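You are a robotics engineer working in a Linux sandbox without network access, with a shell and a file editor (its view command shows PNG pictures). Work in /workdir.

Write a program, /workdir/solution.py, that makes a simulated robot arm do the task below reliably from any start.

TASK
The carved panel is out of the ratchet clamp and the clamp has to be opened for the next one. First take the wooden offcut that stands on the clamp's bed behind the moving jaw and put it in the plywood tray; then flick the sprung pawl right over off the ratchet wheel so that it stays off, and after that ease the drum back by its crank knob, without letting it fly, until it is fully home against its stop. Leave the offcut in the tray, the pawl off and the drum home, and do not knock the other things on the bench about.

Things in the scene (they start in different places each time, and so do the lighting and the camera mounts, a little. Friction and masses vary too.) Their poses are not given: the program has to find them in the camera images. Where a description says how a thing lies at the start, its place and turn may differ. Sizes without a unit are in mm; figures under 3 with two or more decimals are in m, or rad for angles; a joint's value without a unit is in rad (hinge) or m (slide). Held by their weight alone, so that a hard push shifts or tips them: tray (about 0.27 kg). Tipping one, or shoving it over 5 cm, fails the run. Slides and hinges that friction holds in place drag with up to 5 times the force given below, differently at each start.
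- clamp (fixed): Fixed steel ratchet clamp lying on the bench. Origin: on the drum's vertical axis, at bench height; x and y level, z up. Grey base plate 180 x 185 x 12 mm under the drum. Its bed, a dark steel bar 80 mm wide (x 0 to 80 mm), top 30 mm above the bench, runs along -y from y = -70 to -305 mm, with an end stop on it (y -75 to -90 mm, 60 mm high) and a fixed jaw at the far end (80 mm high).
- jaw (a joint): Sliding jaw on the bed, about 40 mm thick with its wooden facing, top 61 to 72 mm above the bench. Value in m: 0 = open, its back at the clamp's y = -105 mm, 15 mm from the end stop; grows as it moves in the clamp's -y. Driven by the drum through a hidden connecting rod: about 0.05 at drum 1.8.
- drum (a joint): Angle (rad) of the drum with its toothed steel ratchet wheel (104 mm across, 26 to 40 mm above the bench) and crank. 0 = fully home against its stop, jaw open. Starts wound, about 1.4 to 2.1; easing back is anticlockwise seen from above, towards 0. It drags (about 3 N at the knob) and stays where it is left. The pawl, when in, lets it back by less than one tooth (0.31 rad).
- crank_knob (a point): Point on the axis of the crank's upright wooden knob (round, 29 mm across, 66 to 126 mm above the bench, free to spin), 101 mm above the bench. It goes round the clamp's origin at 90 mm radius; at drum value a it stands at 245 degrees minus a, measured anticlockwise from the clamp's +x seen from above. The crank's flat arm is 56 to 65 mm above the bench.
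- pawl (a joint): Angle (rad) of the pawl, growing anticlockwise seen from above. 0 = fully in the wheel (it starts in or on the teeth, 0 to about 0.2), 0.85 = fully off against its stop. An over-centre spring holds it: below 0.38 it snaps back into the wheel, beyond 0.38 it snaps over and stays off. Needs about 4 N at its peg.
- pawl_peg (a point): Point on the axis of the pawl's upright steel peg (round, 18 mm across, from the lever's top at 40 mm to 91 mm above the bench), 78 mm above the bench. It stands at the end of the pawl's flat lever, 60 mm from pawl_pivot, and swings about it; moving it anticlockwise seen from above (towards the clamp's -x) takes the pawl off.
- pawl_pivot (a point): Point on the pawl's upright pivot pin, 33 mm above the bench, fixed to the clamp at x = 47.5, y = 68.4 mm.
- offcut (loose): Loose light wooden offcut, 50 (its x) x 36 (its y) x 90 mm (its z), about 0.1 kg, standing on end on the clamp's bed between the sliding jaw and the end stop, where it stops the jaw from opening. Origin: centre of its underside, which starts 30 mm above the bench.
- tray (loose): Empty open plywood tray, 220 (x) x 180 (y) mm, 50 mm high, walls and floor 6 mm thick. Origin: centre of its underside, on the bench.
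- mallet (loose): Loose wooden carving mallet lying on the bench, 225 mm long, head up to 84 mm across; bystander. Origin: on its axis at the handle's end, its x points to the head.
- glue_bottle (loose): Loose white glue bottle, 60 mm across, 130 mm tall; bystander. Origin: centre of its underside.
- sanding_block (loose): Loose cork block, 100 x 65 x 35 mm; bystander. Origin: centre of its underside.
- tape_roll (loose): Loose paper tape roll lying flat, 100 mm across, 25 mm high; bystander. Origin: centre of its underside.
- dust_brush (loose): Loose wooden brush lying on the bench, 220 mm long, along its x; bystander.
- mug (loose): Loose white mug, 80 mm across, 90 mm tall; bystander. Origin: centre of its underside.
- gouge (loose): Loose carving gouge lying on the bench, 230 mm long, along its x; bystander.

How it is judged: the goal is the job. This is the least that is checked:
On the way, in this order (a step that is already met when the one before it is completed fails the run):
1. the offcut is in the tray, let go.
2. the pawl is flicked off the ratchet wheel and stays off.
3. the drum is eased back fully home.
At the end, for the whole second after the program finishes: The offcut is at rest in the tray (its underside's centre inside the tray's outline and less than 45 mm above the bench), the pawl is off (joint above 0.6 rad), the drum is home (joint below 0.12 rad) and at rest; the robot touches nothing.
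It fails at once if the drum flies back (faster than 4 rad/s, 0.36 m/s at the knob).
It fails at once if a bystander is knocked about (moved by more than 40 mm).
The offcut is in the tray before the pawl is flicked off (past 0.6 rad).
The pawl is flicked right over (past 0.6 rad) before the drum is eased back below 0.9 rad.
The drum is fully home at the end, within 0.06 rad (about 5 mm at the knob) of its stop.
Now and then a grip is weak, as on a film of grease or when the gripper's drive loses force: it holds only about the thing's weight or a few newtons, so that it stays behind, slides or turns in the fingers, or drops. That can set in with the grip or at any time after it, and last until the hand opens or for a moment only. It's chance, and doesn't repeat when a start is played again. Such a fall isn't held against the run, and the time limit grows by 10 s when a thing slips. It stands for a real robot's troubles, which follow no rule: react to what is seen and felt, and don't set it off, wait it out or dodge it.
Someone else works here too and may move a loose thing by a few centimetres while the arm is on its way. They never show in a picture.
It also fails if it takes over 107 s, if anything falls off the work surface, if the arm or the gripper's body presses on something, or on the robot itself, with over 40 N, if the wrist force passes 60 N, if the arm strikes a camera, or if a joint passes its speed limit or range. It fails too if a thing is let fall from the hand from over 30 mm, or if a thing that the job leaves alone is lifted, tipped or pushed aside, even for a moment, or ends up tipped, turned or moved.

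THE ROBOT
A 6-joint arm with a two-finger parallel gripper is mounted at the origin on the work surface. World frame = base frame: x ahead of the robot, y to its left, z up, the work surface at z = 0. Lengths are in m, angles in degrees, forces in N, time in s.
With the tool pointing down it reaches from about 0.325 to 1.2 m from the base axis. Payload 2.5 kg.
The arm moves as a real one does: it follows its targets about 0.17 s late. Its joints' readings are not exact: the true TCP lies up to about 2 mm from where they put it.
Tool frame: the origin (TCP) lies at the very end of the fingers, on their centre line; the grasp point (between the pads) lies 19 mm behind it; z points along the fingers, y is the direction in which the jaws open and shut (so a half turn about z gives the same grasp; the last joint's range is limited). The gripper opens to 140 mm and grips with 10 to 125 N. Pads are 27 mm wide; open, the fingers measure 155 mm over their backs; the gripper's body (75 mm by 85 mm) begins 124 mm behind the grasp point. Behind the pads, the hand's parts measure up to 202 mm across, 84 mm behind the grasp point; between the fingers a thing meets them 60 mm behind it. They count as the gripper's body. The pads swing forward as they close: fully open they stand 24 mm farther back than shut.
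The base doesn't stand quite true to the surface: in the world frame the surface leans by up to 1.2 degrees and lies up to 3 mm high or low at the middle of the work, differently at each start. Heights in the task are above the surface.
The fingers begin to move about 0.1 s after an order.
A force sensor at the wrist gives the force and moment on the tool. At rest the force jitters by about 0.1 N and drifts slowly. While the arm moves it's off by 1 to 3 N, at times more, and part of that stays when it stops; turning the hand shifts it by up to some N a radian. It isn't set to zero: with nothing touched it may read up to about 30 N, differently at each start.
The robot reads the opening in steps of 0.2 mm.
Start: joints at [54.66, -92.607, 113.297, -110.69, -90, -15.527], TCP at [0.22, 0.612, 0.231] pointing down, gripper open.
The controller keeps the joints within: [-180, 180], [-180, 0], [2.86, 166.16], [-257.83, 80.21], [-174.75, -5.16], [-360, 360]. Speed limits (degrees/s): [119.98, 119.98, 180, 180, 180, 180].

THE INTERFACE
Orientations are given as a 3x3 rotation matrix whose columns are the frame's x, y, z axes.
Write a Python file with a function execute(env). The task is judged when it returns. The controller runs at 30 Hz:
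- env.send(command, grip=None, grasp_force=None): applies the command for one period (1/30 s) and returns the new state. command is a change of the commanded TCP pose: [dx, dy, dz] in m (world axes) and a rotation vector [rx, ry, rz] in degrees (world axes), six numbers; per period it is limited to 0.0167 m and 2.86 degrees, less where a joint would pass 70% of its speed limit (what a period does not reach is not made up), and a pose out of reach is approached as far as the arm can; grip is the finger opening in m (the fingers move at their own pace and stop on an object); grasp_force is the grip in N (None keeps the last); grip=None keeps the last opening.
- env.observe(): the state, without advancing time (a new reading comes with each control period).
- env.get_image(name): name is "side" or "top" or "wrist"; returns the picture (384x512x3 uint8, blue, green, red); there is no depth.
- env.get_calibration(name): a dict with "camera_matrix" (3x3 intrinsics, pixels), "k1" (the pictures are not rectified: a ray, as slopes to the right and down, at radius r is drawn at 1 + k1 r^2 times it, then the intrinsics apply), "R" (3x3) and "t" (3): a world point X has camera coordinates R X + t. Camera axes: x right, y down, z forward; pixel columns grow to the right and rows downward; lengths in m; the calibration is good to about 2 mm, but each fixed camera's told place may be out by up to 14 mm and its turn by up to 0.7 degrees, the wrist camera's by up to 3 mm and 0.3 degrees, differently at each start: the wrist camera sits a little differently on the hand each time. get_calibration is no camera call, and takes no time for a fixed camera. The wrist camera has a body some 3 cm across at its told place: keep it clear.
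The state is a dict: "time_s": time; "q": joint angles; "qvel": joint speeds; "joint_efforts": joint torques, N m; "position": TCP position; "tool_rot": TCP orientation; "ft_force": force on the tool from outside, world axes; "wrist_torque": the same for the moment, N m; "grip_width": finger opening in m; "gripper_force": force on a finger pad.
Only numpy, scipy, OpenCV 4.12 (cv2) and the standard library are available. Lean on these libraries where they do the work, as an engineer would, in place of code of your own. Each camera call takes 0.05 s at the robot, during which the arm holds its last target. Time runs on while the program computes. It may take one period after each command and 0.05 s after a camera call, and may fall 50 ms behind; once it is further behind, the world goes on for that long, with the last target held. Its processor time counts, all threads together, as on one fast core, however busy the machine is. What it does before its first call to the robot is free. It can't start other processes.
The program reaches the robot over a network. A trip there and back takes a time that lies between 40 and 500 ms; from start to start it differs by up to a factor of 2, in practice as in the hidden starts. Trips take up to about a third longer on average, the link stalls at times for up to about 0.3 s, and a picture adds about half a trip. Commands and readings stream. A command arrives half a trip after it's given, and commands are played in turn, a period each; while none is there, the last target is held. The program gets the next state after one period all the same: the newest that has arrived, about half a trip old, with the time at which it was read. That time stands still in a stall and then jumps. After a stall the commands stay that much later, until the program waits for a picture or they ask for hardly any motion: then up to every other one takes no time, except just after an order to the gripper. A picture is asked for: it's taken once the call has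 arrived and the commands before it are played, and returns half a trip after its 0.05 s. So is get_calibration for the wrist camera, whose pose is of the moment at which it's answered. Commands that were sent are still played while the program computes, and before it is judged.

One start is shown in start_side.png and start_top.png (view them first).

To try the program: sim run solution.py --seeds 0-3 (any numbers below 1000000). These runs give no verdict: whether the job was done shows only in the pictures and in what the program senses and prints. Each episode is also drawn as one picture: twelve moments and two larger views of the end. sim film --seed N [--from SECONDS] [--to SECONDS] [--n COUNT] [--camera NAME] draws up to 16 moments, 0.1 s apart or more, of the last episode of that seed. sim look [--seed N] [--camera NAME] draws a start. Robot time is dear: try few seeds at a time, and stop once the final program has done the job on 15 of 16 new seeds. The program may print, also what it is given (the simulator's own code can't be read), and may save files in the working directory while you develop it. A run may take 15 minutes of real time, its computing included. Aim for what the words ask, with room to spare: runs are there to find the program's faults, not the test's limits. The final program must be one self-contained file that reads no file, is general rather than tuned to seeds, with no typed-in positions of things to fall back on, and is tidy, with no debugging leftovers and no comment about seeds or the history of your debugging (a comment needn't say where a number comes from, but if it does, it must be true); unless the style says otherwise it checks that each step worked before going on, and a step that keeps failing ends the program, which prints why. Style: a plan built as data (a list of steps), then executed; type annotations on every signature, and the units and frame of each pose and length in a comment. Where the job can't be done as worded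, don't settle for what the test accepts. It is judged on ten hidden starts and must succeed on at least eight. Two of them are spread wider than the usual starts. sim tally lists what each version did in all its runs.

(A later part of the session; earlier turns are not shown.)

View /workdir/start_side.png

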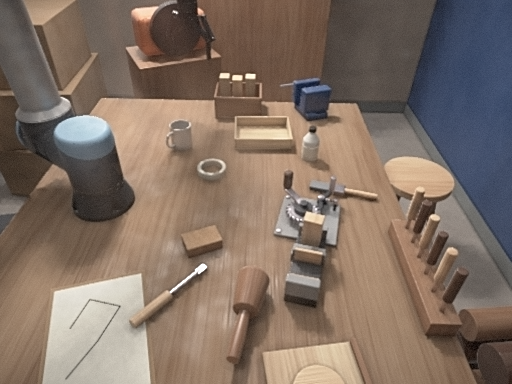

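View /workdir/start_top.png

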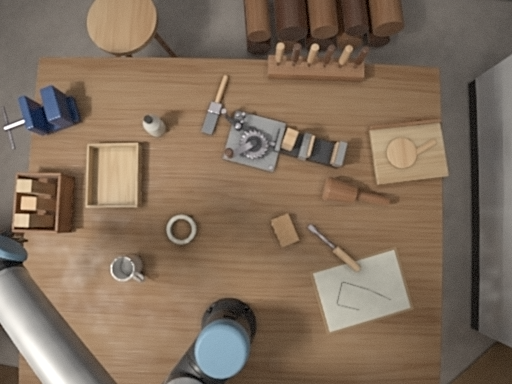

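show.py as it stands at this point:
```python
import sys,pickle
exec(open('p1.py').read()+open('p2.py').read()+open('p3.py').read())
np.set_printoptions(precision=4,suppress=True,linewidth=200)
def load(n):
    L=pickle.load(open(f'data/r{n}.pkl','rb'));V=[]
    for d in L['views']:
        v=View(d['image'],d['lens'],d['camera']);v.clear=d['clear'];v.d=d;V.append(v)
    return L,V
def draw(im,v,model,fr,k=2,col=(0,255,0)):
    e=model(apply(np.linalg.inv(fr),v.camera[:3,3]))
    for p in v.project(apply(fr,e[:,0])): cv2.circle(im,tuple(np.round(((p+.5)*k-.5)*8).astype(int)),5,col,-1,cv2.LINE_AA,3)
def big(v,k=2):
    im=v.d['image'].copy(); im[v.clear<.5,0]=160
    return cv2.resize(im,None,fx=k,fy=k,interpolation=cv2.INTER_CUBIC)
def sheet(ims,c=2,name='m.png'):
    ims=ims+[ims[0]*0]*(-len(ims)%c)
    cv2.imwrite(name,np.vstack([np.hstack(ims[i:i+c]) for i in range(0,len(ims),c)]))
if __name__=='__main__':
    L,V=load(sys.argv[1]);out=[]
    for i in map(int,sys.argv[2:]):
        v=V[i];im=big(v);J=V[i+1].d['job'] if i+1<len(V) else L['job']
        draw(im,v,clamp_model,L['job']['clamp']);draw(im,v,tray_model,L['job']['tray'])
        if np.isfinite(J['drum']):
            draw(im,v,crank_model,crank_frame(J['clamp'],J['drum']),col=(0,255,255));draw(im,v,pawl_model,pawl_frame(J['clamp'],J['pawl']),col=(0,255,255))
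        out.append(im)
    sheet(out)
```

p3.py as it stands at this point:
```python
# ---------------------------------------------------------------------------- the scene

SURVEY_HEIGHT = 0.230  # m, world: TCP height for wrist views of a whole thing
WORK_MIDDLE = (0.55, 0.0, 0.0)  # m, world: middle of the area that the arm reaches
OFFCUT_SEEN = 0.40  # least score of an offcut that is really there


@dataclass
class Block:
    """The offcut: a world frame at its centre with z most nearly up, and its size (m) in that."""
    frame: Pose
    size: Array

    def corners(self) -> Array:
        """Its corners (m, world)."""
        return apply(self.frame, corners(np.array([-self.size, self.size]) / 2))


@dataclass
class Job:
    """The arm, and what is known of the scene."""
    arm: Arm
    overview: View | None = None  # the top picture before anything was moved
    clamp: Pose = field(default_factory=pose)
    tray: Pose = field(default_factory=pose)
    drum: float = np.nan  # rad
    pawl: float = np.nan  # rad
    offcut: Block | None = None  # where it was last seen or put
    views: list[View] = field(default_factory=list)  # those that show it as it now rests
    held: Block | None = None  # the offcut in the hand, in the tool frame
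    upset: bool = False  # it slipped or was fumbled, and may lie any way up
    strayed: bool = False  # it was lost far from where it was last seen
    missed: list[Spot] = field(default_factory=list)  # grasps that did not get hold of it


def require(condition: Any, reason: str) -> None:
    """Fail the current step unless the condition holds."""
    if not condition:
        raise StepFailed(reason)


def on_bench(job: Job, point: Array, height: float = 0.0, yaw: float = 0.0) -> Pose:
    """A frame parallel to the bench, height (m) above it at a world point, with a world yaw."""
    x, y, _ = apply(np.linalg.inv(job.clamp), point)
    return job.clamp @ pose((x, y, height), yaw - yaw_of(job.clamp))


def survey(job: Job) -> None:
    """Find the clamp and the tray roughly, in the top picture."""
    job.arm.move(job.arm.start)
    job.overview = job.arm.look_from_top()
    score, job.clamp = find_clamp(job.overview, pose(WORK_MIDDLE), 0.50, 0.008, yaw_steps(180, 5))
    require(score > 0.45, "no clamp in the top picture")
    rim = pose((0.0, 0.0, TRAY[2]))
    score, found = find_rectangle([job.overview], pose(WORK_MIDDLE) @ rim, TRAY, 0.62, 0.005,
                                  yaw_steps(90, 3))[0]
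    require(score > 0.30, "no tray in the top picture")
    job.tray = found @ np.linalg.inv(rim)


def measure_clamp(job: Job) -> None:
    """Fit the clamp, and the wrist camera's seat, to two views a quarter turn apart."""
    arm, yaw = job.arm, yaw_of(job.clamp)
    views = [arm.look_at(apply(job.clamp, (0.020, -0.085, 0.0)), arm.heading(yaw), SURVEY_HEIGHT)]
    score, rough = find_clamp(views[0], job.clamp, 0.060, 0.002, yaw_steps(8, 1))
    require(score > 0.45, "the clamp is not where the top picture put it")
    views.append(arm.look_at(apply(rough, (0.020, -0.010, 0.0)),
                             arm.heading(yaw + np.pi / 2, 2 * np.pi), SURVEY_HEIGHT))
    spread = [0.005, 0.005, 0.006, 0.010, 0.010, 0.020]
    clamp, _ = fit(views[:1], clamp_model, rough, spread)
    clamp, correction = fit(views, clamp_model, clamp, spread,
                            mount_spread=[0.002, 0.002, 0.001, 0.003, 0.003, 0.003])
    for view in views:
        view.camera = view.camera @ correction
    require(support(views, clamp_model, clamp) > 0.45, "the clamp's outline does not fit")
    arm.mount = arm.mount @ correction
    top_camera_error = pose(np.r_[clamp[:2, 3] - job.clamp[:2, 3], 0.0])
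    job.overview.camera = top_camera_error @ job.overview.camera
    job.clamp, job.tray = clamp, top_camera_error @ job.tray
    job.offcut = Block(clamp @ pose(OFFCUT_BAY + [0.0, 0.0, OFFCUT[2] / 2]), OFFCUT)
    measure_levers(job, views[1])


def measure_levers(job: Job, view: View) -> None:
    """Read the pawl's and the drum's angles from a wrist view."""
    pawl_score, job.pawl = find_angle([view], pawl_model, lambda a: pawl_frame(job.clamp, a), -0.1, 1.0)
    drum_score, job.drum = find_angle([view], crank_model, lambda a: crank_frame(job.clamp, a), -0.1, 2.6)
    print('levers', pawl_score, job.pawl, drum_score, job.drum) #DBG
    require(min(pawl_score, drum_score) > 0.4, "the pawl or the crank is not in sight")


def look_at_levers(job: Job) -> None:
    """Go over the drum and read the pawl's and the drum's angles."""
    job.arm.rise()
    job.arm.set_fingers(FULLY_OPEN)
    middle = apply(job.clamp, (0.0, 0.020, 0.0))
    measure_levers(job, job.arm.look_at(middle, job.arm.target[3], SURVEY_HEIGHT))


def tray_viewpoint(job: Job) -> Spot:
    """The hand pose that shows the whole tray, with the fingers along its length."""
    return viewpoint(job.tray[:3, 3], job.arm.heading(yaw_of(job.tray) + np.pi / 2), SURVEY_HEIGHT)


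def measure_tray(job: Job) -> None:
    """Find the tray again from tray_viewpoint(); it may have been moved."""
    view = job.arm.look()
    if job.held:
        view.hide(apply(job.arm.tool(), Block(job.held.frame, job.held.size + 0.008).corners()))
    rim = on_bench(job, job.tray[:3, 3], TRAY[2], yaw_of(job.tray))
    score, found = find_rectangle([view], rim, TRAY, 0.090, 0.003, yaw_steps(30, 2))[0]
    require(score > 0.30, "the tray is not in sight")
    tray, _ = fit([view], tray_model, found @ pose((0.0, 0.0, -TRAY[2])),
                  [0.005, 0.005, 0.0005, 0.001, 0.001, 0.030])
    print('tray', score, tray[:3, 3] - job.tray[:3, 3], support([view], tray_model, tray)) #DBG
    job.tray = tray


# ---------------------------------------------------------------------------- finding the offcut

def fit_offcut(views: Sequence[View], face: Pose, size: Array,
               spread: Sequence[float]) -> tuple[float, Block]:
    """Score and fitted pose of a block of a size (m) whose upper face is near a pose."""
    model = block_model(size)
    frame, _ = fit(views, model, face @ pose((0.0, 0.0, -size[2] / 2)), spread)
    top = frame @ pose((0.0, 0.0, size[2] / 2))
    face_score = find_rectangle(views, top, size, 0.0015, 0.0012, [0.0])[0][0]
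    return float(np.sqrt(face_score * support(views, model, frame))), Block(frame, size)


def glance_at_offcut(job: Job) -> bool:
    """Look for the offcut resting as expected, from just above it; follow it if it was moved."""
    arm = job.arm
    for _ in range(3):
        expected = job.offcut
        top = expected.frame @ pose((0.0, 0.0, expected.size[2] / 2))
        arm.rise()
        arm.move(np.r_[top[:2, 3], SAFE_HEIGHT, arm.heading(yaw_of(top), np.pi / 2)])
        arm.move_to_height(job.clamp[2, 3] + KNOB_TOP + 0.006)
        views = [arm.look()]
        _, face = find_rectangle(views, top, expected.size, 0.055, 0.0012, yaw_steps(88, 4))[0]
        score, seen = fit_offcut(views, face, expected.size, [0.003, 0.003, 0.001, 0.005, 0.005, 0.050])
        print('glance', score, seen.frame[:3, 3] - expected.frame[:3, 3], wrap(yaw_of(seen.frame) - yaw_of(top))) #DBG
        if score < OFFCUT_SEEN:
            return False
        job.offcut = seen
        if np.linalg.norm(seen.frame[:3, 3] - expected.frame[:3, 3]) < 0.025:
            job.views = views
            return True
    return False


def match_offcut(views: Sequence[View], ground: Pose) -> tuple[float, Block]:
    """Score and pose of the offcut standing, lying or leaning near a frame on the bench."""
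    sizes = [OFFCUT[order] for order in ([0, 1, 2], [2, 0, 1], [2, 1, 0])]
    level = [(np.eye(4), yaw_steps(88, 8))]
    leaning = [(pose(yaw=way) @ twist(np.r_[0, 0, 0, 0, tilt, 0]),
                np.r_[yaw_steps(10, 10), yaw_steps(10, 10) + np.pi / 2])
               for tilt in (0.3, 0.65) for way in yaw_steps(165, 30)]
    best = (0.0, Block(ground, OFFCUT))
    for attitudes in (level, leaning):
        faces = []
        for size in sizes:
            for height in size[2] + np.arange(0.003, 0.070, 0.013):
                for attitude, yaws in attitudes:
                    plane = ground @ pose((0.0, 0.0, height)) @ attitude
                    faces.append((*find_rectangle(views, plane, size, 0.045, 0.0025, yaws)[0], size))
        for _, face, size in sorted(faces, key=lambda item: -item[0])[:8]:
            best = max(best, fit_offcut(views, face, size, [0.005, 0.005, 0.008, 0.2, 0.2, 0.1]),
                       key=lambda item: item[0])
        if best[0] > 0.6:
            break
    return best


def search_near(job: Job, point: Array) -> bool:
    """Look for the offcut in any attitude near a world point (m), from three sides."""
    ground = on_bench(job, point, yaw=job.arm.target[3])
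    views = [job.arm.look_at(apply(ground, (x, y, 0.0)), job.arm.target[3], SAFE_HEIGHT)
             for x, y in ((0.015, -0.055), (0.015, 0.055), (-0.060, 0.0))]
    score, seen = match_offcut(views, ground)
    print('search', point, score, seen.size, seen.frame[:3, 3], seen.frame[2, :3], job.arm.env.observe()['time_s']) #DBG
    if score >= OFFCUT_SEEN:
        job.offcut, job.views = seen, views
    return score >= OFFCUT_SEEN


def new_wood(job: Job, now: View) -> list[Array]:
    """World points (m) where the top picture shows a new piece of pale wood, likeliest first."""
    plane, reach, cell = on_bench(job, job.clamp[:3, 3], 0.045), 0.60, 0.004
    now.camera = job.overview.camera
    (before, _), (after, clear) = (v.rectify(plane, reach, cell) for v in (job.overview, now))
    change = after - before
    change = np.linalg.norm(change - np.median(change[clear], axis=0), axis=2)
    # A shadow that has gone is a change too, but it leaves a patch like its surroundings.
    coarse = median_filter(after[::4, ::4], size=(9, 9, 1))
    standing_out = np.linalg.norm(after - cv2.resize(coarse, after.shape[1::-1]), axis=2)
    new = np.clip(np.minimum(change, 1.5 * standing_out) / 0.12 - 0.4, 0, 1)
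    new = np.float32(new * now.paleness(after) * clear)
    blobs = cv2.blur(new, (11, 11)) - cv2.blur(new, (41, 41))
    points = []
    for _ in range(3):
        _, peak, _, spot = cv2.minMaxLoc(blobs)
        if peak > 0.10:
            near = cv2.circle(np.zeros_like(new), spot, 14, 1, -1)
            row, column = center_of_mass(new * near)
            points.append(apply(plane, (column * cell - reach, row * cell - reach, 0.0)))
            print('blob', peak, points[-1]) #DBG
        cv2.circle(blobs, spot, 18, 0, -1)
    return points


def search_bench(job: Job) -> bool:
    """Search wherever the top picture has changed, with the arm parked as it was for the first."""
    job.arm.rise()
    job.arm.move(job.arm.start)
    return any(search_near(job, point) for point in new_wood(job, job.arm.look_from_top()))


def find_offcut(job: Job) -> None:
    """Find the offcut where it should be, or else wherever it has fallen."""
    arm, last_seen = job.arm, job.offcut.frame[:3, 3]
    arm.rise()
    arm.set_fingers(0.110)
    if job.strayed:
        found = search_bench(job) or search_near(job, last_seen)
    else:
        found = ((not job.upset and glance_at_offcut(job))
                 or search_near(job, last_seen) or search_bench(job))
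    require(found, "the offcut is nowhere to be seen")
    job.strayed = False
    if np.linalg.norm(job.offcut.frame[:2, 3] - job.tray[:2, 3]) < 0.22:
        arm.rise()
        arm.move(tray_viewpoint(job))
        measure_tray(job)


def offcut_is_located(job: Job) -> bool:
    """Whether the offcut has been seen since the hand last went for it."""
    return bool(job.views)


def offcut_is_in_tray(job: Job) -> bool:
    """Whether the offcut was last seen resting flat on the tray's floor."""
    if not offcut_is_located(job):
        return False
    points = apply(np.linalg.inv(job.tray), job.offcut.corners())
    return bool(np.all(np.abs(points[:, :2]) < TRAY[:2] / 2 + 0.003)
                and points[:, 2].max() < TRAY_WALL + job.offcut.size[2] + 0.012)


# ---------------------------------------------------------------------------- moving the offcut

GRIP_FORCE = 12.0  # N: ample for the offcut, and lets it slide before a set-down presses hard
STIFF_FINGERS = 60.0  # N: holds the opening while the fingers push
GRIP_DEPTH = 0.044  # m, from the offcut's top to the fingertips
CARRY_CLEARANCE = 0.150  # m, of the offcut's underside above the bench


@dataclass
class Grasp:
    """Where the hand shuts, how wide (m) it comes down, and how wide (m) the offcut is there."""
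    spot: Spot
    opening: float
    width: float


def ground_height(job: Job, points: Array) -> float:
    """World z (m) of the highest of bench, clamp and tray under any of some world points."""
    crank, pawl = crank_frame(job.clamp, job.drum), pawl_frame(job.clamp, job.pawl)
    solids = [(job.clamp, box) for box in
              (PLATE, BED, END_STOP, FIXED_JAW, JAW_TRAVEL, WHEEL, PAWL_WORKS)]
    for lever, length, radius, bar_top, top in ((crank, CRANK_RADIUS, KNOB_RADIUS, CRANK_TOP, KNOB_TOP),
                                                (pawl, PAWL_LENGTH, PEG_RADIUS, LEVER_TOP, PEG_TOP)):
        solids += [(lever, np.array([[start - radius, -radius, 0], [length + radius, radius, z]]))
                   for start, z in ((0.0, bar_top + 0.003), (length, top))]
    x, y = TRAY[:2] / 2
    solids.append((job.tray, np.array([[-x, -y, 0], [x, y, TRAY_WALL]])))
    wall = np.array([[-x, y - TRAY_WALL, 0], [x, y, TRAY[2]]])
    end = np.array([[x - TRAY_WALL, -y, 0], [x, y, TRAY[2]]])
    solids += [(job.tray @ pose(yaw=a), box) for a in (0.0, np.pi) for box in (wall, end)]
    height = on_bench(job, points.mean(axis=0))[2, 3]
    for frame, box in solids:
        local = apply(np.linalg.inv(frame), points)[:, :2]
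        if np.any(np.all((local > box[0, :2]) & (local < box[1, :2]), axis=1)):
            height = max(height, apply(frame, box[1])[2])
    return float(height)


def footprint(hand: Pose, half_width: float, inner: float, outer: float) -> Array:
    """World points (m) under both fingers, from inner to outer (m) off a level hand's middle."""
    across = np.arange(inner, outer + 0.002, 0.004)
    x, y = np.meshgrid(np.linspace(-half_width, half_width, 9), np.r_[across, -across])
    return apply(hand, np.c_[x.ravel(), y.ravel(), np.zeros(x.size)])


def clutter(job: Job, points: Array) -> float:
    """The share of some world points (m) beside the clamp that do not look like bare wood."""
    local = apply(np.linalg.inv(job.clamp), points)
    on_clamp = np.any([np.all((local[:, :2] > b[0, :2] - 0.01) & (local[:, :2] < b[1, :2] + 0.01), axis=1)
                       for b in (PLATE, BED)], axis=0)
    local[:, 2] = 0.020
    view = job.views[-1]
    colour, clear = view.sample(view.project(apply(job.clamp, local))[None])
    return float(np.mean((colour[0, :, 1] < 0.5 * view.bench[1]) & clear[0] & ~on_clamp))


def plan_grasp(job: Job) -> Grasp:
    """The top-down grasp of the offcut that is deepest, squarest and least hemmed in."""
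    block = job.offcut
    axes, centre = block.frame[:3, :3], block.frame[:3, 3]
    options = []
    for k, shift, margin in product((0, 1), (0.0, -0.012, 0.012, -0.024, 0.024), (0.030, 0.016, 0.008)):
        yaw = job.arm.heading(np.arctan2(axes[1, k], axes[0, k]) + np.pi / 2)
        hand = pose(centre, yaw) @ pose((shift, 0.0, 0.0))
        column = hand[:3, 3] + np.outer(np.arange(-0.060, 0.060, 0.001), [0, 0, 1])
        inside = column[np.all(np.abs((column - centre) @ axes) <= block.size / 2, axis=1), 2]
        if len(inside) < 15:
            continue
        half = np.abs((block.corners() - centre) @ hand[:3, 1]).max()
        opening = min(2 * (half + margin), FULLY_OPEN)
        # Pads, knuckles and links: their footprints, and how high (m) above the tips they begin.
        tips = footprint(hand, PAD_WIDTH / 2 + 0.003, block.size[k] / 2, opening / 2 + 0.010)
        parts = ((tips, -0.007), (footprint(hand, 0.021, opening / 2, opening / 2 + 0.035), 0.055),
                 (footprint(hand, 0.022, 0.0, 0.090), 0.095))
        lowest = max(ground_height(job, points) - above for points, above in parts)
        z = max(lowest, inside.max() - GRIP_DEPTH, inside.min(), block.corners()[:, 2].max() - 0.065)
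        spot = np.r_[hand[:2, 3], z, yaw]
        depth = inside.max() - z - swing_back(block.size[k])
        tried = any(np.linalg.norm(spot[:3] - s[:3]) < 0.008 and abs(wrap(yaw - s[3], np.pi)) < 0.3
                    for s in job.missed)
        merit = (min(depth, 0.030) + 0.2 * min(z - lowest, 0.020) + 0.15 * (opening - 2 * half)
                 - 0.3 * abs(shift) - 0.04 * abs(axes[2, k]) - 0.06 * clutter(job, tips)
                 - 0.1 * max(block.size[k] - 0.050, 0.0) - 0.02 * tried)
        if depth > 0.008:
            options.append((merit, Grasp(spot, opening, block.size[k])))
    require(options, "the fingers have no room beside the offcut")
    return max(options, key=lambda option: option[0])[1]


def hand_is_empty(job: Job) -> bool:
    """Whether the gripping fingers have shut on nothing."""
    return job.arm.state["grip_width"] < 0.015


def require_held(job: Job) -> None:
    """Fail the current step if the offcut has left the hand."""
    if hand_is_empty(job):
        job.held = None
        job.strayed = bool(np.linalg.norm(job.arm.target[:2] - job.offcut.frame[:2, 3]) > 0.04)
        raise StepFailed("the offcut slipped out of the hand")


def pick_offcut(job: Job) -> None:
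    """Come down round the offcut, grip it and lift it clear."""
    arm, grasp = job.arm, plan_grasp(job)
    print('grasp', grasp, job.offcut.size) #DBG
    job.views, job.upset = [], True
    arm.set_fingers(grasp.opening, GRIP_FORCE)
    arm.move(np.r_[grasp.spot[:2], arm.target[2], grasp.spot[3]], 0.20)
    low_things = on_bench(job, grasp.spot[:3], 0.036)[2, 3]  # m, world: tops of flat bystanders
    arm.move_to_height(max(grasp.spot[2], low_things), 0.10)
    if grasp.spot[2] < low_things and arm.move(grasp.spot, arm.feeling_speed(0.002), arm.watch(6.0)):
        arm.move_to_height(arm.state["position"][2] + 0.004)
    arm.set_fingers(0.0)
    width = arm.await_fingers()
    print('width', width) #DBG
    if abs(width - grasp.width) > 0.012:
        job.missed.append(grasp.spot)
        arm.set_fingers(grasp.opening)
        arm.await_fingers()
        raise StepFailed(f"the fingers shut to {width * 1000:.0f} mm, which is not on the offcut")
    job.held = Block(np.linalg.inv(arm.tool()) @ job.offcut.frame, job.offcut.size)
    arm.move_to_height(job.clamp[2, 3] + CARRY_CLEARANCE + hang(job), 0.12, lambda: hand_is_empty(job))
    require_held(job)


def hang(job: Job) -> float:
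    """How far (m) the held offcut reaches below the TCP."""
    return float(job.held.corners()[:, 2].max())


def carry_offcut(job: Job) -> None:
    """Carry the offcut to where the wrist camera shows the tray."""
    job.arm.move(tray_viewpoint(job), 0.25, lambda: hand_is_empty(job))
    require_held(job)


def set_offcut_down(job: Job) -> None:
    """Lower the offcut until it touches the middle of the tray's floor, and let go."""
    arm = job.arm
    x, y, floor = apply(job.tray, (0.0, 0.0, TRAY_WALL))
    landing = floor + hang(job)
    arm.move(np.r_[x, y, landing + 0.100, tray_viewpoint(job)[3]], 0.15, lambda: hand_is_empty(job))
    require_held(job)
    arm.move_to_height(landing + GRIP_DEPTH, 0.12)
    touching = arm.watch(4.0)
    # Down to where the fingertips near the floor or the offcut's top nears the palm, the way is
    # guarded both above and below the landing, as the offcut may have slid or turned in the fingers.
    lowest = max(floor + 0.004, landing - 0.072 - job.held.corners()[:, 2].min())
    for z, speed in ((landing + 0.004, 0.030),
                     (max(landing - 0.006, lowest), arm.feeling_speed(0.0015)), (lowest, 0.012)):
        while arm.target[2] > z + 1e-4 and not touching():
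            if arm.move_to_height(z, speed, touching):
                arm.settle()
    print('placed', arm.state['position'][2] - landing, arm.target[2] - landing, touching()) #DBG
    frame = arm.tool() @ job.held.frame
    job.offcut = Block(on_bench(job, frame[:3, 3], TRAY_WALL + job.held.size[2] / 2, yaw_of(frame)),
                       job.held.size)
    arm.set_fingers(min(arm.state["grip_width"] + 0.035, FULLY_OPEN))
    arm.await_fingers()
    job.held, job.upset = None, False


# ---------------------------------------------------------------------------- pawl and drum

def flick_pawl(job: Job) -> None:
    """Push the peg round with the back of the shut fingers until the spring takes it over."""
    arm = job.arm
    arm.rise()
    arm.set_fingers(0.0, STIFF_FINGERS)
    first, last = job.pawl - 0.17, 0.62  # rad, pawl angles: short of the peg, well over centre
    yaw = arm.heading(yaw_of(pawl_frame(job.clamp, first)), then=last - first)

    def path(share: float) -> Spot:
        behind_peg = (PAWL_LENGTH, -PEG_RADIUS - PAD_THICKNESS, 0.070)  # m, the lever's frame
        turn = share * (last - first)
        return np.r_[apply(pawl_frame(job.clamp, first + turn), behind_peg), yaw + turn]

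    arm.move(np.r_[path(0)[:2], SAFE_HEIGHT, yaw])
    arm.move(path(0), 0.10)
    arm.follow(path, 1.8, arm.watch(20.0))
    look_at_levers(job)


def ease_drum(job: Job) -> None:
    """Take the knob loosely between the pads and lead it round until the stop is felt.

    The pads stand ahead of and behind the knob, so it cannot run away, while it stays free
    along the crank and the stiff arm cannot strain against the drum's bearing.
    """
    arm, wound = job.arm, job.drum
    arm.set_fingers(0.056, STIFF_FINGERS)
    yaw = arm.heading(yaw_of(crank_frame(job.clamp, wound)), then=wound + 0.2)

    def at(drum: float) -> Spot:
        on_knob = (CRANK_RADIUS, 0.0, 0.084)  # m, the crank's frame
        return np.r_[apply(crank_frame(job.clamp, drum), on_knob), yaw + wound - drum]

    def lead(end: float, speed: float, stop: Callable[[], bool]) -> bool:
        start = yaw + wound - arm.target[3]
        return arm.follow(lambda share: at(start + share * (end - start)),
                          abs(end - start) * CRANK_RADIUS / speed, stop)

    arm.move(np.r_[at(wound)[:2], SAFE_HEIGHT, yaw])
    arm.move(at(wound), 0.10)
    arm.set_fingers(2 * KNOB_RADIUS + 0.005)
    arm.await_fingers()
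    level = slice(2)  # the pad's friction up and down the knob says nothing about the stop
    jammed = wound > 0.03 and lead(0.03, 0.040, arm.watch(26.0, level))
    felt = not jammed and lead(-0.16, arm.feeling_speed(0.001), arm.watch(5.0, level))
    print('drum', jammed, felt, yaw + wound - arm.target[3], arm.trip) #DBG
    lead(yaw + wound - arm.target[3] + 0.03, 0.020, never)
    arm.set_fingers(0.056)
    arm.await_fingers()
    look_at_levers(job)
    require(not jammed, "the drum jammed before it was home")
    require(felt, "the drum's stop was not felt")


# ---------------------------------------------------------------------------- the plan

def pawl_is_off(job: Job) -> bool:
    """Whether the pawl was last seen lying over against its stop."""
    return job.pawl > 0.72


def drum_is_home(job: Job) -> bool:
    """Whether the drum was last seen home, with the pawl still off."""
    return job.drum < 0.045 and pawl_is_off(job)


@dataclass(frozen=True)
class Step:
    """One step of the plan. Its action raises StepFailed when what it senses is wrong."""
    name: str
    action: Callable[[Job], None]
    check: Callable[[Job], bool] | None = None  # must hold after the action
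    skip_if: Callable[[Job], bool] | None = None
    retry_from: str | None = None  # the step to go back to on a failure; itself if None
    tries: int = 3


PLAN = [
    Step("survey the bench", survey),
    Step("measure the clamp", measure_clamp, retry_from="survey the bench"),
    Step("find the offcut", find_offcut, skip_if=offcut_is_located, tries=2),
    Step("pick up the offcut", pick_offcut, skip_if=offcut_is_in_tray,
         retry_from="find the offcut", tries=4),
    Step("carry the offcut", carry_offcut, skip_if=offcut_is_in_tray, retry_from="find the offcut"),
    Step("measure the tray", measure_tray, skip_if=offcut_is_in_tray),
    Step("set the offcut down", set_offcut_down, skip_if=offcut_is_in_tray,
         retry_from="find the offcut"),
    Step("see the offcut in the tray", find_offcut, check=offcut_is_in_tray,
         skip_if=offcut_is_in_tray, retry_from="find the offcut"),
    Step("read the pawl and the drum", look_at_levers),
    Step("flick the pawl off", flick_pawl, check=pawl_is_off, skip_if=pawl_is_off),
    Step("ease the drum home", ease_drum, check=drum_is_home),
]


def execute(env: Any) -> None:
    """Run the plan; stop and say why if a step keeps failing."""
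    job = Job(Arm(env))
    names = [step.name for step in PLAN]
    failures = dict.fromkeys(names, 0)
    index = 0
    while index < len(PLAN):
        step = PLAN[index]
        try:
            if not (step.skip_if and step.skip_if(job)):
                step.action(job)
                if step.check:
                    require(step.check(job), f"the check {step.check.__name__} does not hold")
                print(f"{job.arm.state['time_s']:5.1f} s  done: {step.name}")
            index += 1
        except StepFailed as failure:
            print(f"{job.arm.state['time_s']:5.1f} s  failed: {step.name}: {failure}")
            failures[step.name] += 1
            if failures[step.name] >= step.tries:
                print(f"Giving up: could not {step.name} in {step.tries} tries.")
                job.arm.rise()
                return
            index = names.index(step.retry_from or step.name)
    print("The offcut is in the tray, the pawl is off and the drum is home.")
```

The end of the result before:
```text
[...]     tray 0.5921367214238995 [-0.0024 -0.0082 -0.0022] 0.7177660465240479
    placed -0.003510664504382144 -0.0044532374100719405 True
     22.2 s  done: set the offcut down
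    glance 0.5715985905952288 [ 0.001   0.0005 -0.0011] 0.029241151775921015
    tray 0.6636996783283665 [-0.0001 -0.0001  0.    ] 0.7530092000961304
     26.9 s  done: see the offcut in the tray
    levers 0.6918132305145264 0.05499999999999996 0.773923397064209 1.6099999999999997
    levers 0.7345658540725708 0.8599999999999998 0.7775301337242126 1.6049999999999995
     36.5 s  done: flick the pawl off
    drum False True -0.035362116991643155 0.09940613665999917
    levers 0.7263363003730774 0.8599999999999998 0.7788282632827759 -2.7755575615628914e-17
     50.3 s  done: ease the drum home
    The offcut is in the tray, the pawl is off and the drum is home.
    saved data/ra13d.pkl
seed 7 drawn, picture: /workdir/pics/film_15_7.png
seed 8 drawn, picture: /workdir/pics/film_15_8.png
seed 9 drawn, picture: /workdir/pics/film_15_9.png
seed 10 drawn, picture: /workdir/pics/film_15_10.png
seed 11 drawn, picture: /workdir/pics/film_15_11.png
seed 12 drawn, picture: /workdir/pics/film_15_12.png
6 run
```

```bash
cd /workdir; python3 - <<'E'
def rep(s,a,b):
    assert s.count(a)==1,a
    return s.replace(a,b)
s=open('p3.py').read()
s=rep(s,"- 0.06 * clutter(job, tips)","- 0.06 * is_low * clutter(job, tips)")
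s=rep(s,"        tried = any(","        is_low = z < on_bench(job, centre, 0.060)[2, 3]\n        tried = any(")
open('p3.py','w').write(s)
E
cat > t4.py <<'E'
from show import *
# false-positive scores: places without an offcut
def fp(n,i,pt):
    L,V=load(n);vs=V[i:i+3]
    class J: clamp=L['job']['clamp'];tray=L['job']['tray']
    p=pt(J);sc,b=match_offcut(vs,on_bench(J,p));print(n,round(sc,3),b.size,b.frame[:3,3],p)
fp('41cf',5,lambda J:apply(J.clamp,OFFCUT_BAY))
fp('41cf',5,lambda J:apply(J.clamp,(.04,-.2,0)))
fp('de0f',5,lambda J:np.array([0.335,-0.19,0]))
for n in ('4dfd','849c','463d','9831'):
    L,V=load(n);v=V[4]
    for d in ((0.03,0.05),(-.05,.04)):
        top=L['job']['tray']@pose((*d,.096));_,f=find_rectangle([v],top,OFFCUT,0.03,0.0012,yaw_steps(88,4))[0]
        print('tray empty',round(fit_offcut([v],f,OFFCUT,[0.003,0.003,0.001,0.005,0.005,0.05])[0],3))
E
python3 t4.py; sed -i '/PLAN=PLAN/d; s/^DROP_LO.*/DROP_LO,DROP_HI=35,64/' drop.py; cat p1.py p2.py p3.py hooks.py drop.py > dev.py; sim run dev.py --seeds 13-17 | grep -v "done: \(survey\|measure\|carry\|read\)\|levers"
```

```text
41cf 0.285 [0.05  0.036 0.09 ] [ 0.6305 -0.1523  0.0306] [ 0.6696 -0.1424  0.0246]
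41cf 0.292 [0.09  0.036 0.05 ] [ 0.7168 -0.2354  0.0814] [ 0.6984 -0.2168 -0.0059]
de0f 0.327 [0.09  0.05  0.036] [ 0.3448 -0.1762  0.0503] [ 0.335 -0.19   0.   ]
tray empty 0.203
tray empty 0.238
tray empty 0.185
tray empty 0.265
tray empty 0.227
tray empty 0.244
tray empty 0.151
tray empty 0.245
seed 13: ran (103.84 s, 10.72 s of it while the program computed)
  peaks (forces smoothed over 0.04 s; joint_speed as a share of its limit): {'wrist_N': 23.49, 'joint_speed': 0.33}; upsets: ['tray was moved 32 mm at 1.7 s']
  printed:
    glance 0.7005857054492297 [-0.001   0.0053  0.0007] 0.02469040771092601
      8.5 s  done: find the offcut
    grasp Grasp(spot=array([0.5393, 0.0591, 0.0744, 1.6299]), opening=np.float64(0.1107026428238457), width=np.float64(0.05)) [0.05  0.036 0.09 ]
    width 0.049693
     11.9 s  done: pick up the offcut
    FORCED DROP 48 12.1 [ 0.0341 -0.1032  0.1988]
     12.8 s  failed: carry the offcut: the offcut slipped out of the hand
    blob 0.8089760541915894 [0.5449 0.0268 0.0425]
    blob 0.6579127311706543 [0.3071 0.3288 0.0467]
    blob 0.6160691976547241 [0.4621 0.3054 0.0453]
    search [0.5449 0.0268 0.0425] 0.703034764067644 [0.09  0.05  0.036] [0.5405 0.0368 0.0696] [-0.496   0.0142  0.8682] 24.7667
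     21.8 s  done: find the offcut
    grasp Grasp(spot=array([0.5397, 0.0608, 0.0429, 1.6046]), opening=np.float64(0.11107376345091144), width=np.float64(0.05)) [0.09  0.05  0.036]
    width 0.049464
     29.6 s  done: pick up the offcut
    tray 0.4071338537605839 [-0.0135 -0.0521  0.0018] 0.6518210172653198
    placed 0.0017758625394689968 0.0014223602484471978 True
     38.1 s  done: set the offcut down
    glance 0.3025851193163332 [-0.054   0.0019  0.0004] -0.027915546468678
    search [0.3878 0.353  0.0252] 0.4743180905273276 [0.09  0.05  0.036] [0.3882 0.3545 0.0499] [-0.5     0.022   0.8658] 48.8833
    tray 0.657649394985784 [0.0029 0.0202 0.0006] 0.7317000031471252
     50.2 s  failed: see the offcut in the tray: the check offcut_is_in_tray does not hold
    grasp Grasp(spot=array([0.3882, 0.3545, 0.0299, 1.4118]), opening=np.float64(0.1116603154450588), width=np.float64(0.05)) [0.09  0.05  0.036]
    width 0.049693
     57.5 s  done: pick up the offcut
    tray 0.6231607794625825 [ 0.0001  0.     -0.0002] 0.7697181105613708
    placed 0.0026826649064756666 0.0020463576158940323 True
     65.5 s  done: set the offcut down
    glance 0.3732289732070154 [-0.0008 -0.0084 -0.0003] 0.006212815256520621
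    search [0.3947 0.397  0.0255] 0.42328787127348144 [0.09  0.05  0.036] [0.3944 0.3884 0.0258] [-0.0712  0.0273  0.9971] 76.4417
    tray 0.6719127039133689 [-0.0002 -0.0004  0.0002] 0.7634944915771484
     77.7 s  done: see the offcut in the tray
     87.4 s  done: flick the pawl off
    drum False True -0.057519685039370216 0.12225515001276155
    102.4 s  done: ease the drum home
    The offcut is in the tray, the pawl is off and the drum is home.
    saved data/re5ab.pkl
seed 14: ran (77.33 s, 1.69 s of it while the program computed)
  peaks (forces smoothed over 0.04 s; joint_speed as a share of its limit): {'wrist_N': 23.84, 'joint_speed': 0.31}
  printed:
    glance 0.6623325725825199 [-0.0024  0.0053 -0.0001] 0.1013131816628734
      9.4 s  done: find the offcut
    grasp Grasp(spot=array([ 0.6818, -0.1624,  0.0753,  2.1201]), opening=np.float64(0.11046223178565236), width=np.float64(0.05)) [0.05  0.036 0.09 ]
    width 0.049693
     12.9 s  done: pick up the offcut
    FORCED DROP 59 13.5 [ 0.0415 -0.0094  0.2048]
     14.2 s  failed: carry the offcut: the offcut slipped out of the hand
    blob 0.7920670509338379 [0.7497 0.0053 0.0443]
    blob 0.2188255786895752 [ 0.719  -0.1525  0.0447]
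    blob 0.15845009684562683 [0.7535 0.0375 0.0442]
    search [0.7497 0.0053 0.0443] 0.7090008409756993 [0.09  0.05  0.036] [0.7612 0.0102 0.019 ] [ 0.0062 -0.0146  0.9999] 24.4833
     24.0 s  done: find the offcut
    grasp Grasp(spot=array([0.7612, 0.0102, 0.0064, 1.5072]), opening=np.float64(0.11052940345338344), width=np.float64(0.05)) [0.09  0.05  0.036]
    width 0.049693
     35.7 s  done: pick up the offcut
    tray 0.6443790791225227 [ 0.014   0.001  -0.0037] 0.7128890752792358
    placed -0.0004674093531731715 -0.0013802033023189936 True
     45.7 s  done: set the offcut down
    glance 0.5384556909145233 [ 0.0008 -0.0009 -0.0005] 0.007806537813835668
    tray 0.6758665307571924 [ 0.     -0.0004 -0.0001] 0.725649356842041
     50.8 s  done: see the offcut in the tray
     60.9 s  done: flick the pawl off
    drum False True -0.03757217847769034 0.1217015017804943
     75.8 s  done: ease the drum home
    The offcut is in the tray, the pawl is off and the drum is home.
    saved data/r3bed.pkl
seed 15: ran (79.31 s, 1.81 s of it while the program computed)
  peaks (forces smoothed over 0.04 s; joint_speed as a share of its limit): {'wrist_N': 18.01, 'joint_speed': 0.44}
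  printed:
    glance 0.7374197459743617 [0.0001 0.0057 0.0003] -0.02251189181718427
      9.9 s  done: find the offcut
    grasp Grasp(spot=array([ 0.5915, -0.1311,  0.0711,  1.5092]), opening=np.float64(0.11024574315794683), width=np.float64(0.05)) [0.05  0.036 0.09 ]
    width 0.049922
    FORCED DROP 37 13.2167 [ 0.0405 -0.1125  0.1947]
     13.4 s  done: pick up the offcut
     14.0 s  failed: carry the offcut: the offcut slipped out of the hand
    blob 0.7532724142074585 [ 0.6846 -0.0455  0.0415]
    blob 0.20784522593021393 [ 0.6359 -0.1282  0.0401]
    search [ 0.6846 -0.0455  0.0415] 0.645947639806412 [0.09  0.036 0.05 ] [ 0.6809 -0.057   0.0323] [-0.1818 -0.1042  0.9778] 25.25
     24.7 s  done: find the offcut
    grasp Grasp(spot=array([ 0.6809, -0.057 ,  0.0172,  1.2297]), opening=np.float64(0.1142339271696268), width=np.float64(0.09)) [0.09  0.036 0.05 ]
    width 0.094806
     34.4 s  done: pick up the offcut
    tray 0.40431888483020656 [-0.0023 -0.0153  0.0018] 0.7090329527854919
    placed 0.0007353574106041781 0.0002571428571428516 True
     45.0 s  done: set the offcut down
    glance 0.40630304335539646 [-0.0037 -0.0007 -0.0004] 0.010725735585878304
    tray 0.586866632917722 [ 0.     -0.0001  0.0003] 0.7212364077568054
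     50.4 s  done: see the offcut in the tray
     61.0 s  done: flick the pawl off
    drum False True -0.05115894039735114 0.19246631979070483
     77.8 s  done: ease the drum home
    The offcut is in the tray, the pawl is off and the drum is home.
    saved data/rbd60.pkl
seed 16: ran (81.96 s, 4.87 s of it while the program computed)
  peaks (forces smoothed over 0.04 s; joint_speed as a share of its limit): {'wrist_N': 20.03, 'joint_speed': 0.4}; upsets: ['tray was moved 20 mm at 1.8 s']
  printed:
    glance 0.6481054522164894 [-0.0007  0.0057  0.0002] 0.07042776023350283
      8.9 s  done: find the offcut
    grasp Grasp(spot=array([ 0.6553, -0.0662,  0.0758,  1.7965]), opening=np.float64(0.11024183705249829), width=np.float64(0.05)) [0.05  0.036 0.09 ]
    width 0.049693
    FORCED DROP 35 12.0917 [ 0.0395 -0.1141  0.1886]
     12.3 s  done: pick up the offcut
     12.8 s  failed: carry the offcut: the offcut slipped out of the hand
    blob 0.7030843496322632 [ 0.5225 -0.0773  0.0454]
    blob 0.554108738899231 [0.5156 0.4174 0.0456]
    blob 0.5220563411712646 [0.5182 0.2857 0.0456]
    search [ 0.5225 -0.0773  0.0454] 0.6879676811497316 [0.09  0.036 0.05 ] [ 0.5149 -0.085   0.027 ] [-0.0053 -0.0163  0.9999] 23.0167
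     22.5 s  done: find the offcut
    grasp Grasp(spot=array([ 0.5149, -0.085 ,  0.008 , -0.0639]), opening=np.float64(0.09681846191246529), width=np.float64(0.036)) [0.09  0.036 0.05 ]
    width 0.035724
     34.4 s  done: pick up the offcut
    tray 0.6508690339947908 [ 0.021  -0.0112  0.0003] 0.7702131867408752
    placed -0.002187010204266558 -0.0026498713578603193 True
     45.5 s  done: set the offcut down
    glance 0.36604726665112886 [ 0.0007  0.0001 -0.0006] 0.0018359213242717942
    search [0.4295 0.3443 0.0321] 0.5089282559693493 [0.09  0.036 0.05 ] [0.4301 0.3447 0.0289] [-0.0006 -0.0163  0.9999] 56.1583
    tray 0.7002244278968273 [ 0.0002 -0.0005 -0.0001] 0.7570183873176575
     57.4 s  done: see the offcut in the tray
     66.9 s  done: flick the pawl off
    drum False True -0.03959610027855143 0.09925802562740689
     80.5 s  done: ease the drum home
    The offcut is in the tray, the pawl is off and the drum is home.
    saved data/r789b.pkl
seed 17: ran (80.4 s, 1.68 s of it while the program computed)
  peaks (forces smoothed over 0.04 s; joint_speed as a share of its limit): {'wrist_N': 28.74, 'joint_speed': 0.45}
  printed:
    glance 0.6708226425214527 [-0.0026  0.0063  0.0006] 0.0008680329319301627
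      9.6 s  done: find the offcut
    grasp Grasp(spot=array([ 0.5506, -0.1899,  0.0751,  1.5514]), opening=np.float64(0.11039604349674971), width=np.float64(0.05)) [0.05  0.036 0.09 ]
    width 0.050151
     13.1 s  done: pick up the offcut
    FORCED DROP 62 13.775 [0.0126 0.0084 0.2049]
     14.5 s  failed: carry the offcut: the offcut slipped out of the hand
    blob 0.7460582852363586 [0.5329 0.0998 0.0485]
    blob 0.1570379137992859 [ 0.5969 -0.2307  0.0431]
    search [0.5329 0.0998 0.0485] 0.7349008659979895 [0.09  0.05  0.036] [0.5242 0.1075 0.0235] [0.0227 0.0299 0.9993] 24.4083
     23.9 s  done: find the offcut
    grasp Grasp(spot=array([0.5242, 0.1075, 0.0106, 2.3898]), opening=np.float64(0.11111404937903527), width=np.float64(0.05)) [0.09  0.05  0.036]
    width 0.049693
     36.8 s  done: pick up the offcut
    tray 0.5969002989966268 [-0.006   0.0083  0.0077] 0.7622123956680298
    placed -0.0010057888628240003 -0.0015251502955245383 True
     46.8 s  done: set the offcut down
    glance 0.48516802428477385 [ 0.0003  0.0001 -0.0003] -0.004602028333610342
    tray 0.6753498405025509 [ 0.0001 -0.0002  0.0001] 0.7691136002540588
     52.0 s  done: see the offcut in the tray
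     62.6 s  done: flick the pawl off
    drum False True -0.05794663573085845 0.16959898717856217
     78.9 s  done: ease the drum home
    The offcut is in the tray, the pawl is off and the drum is home.
    saved data/r4a52.pkl
seed 13 drawn, picture: /workdir/pics/film_20_13.png
seed 14 drawn, picture: /workdir/pics/film_20_14.png
seed 15 drawn, picture: /workdir/pics/film_20_15.png
seed 16 drawn, picture: /workdir/pics/film_20_16.png
seed 17 drawn, picture: /workdir/pics/film_20_17.png
5 run
```

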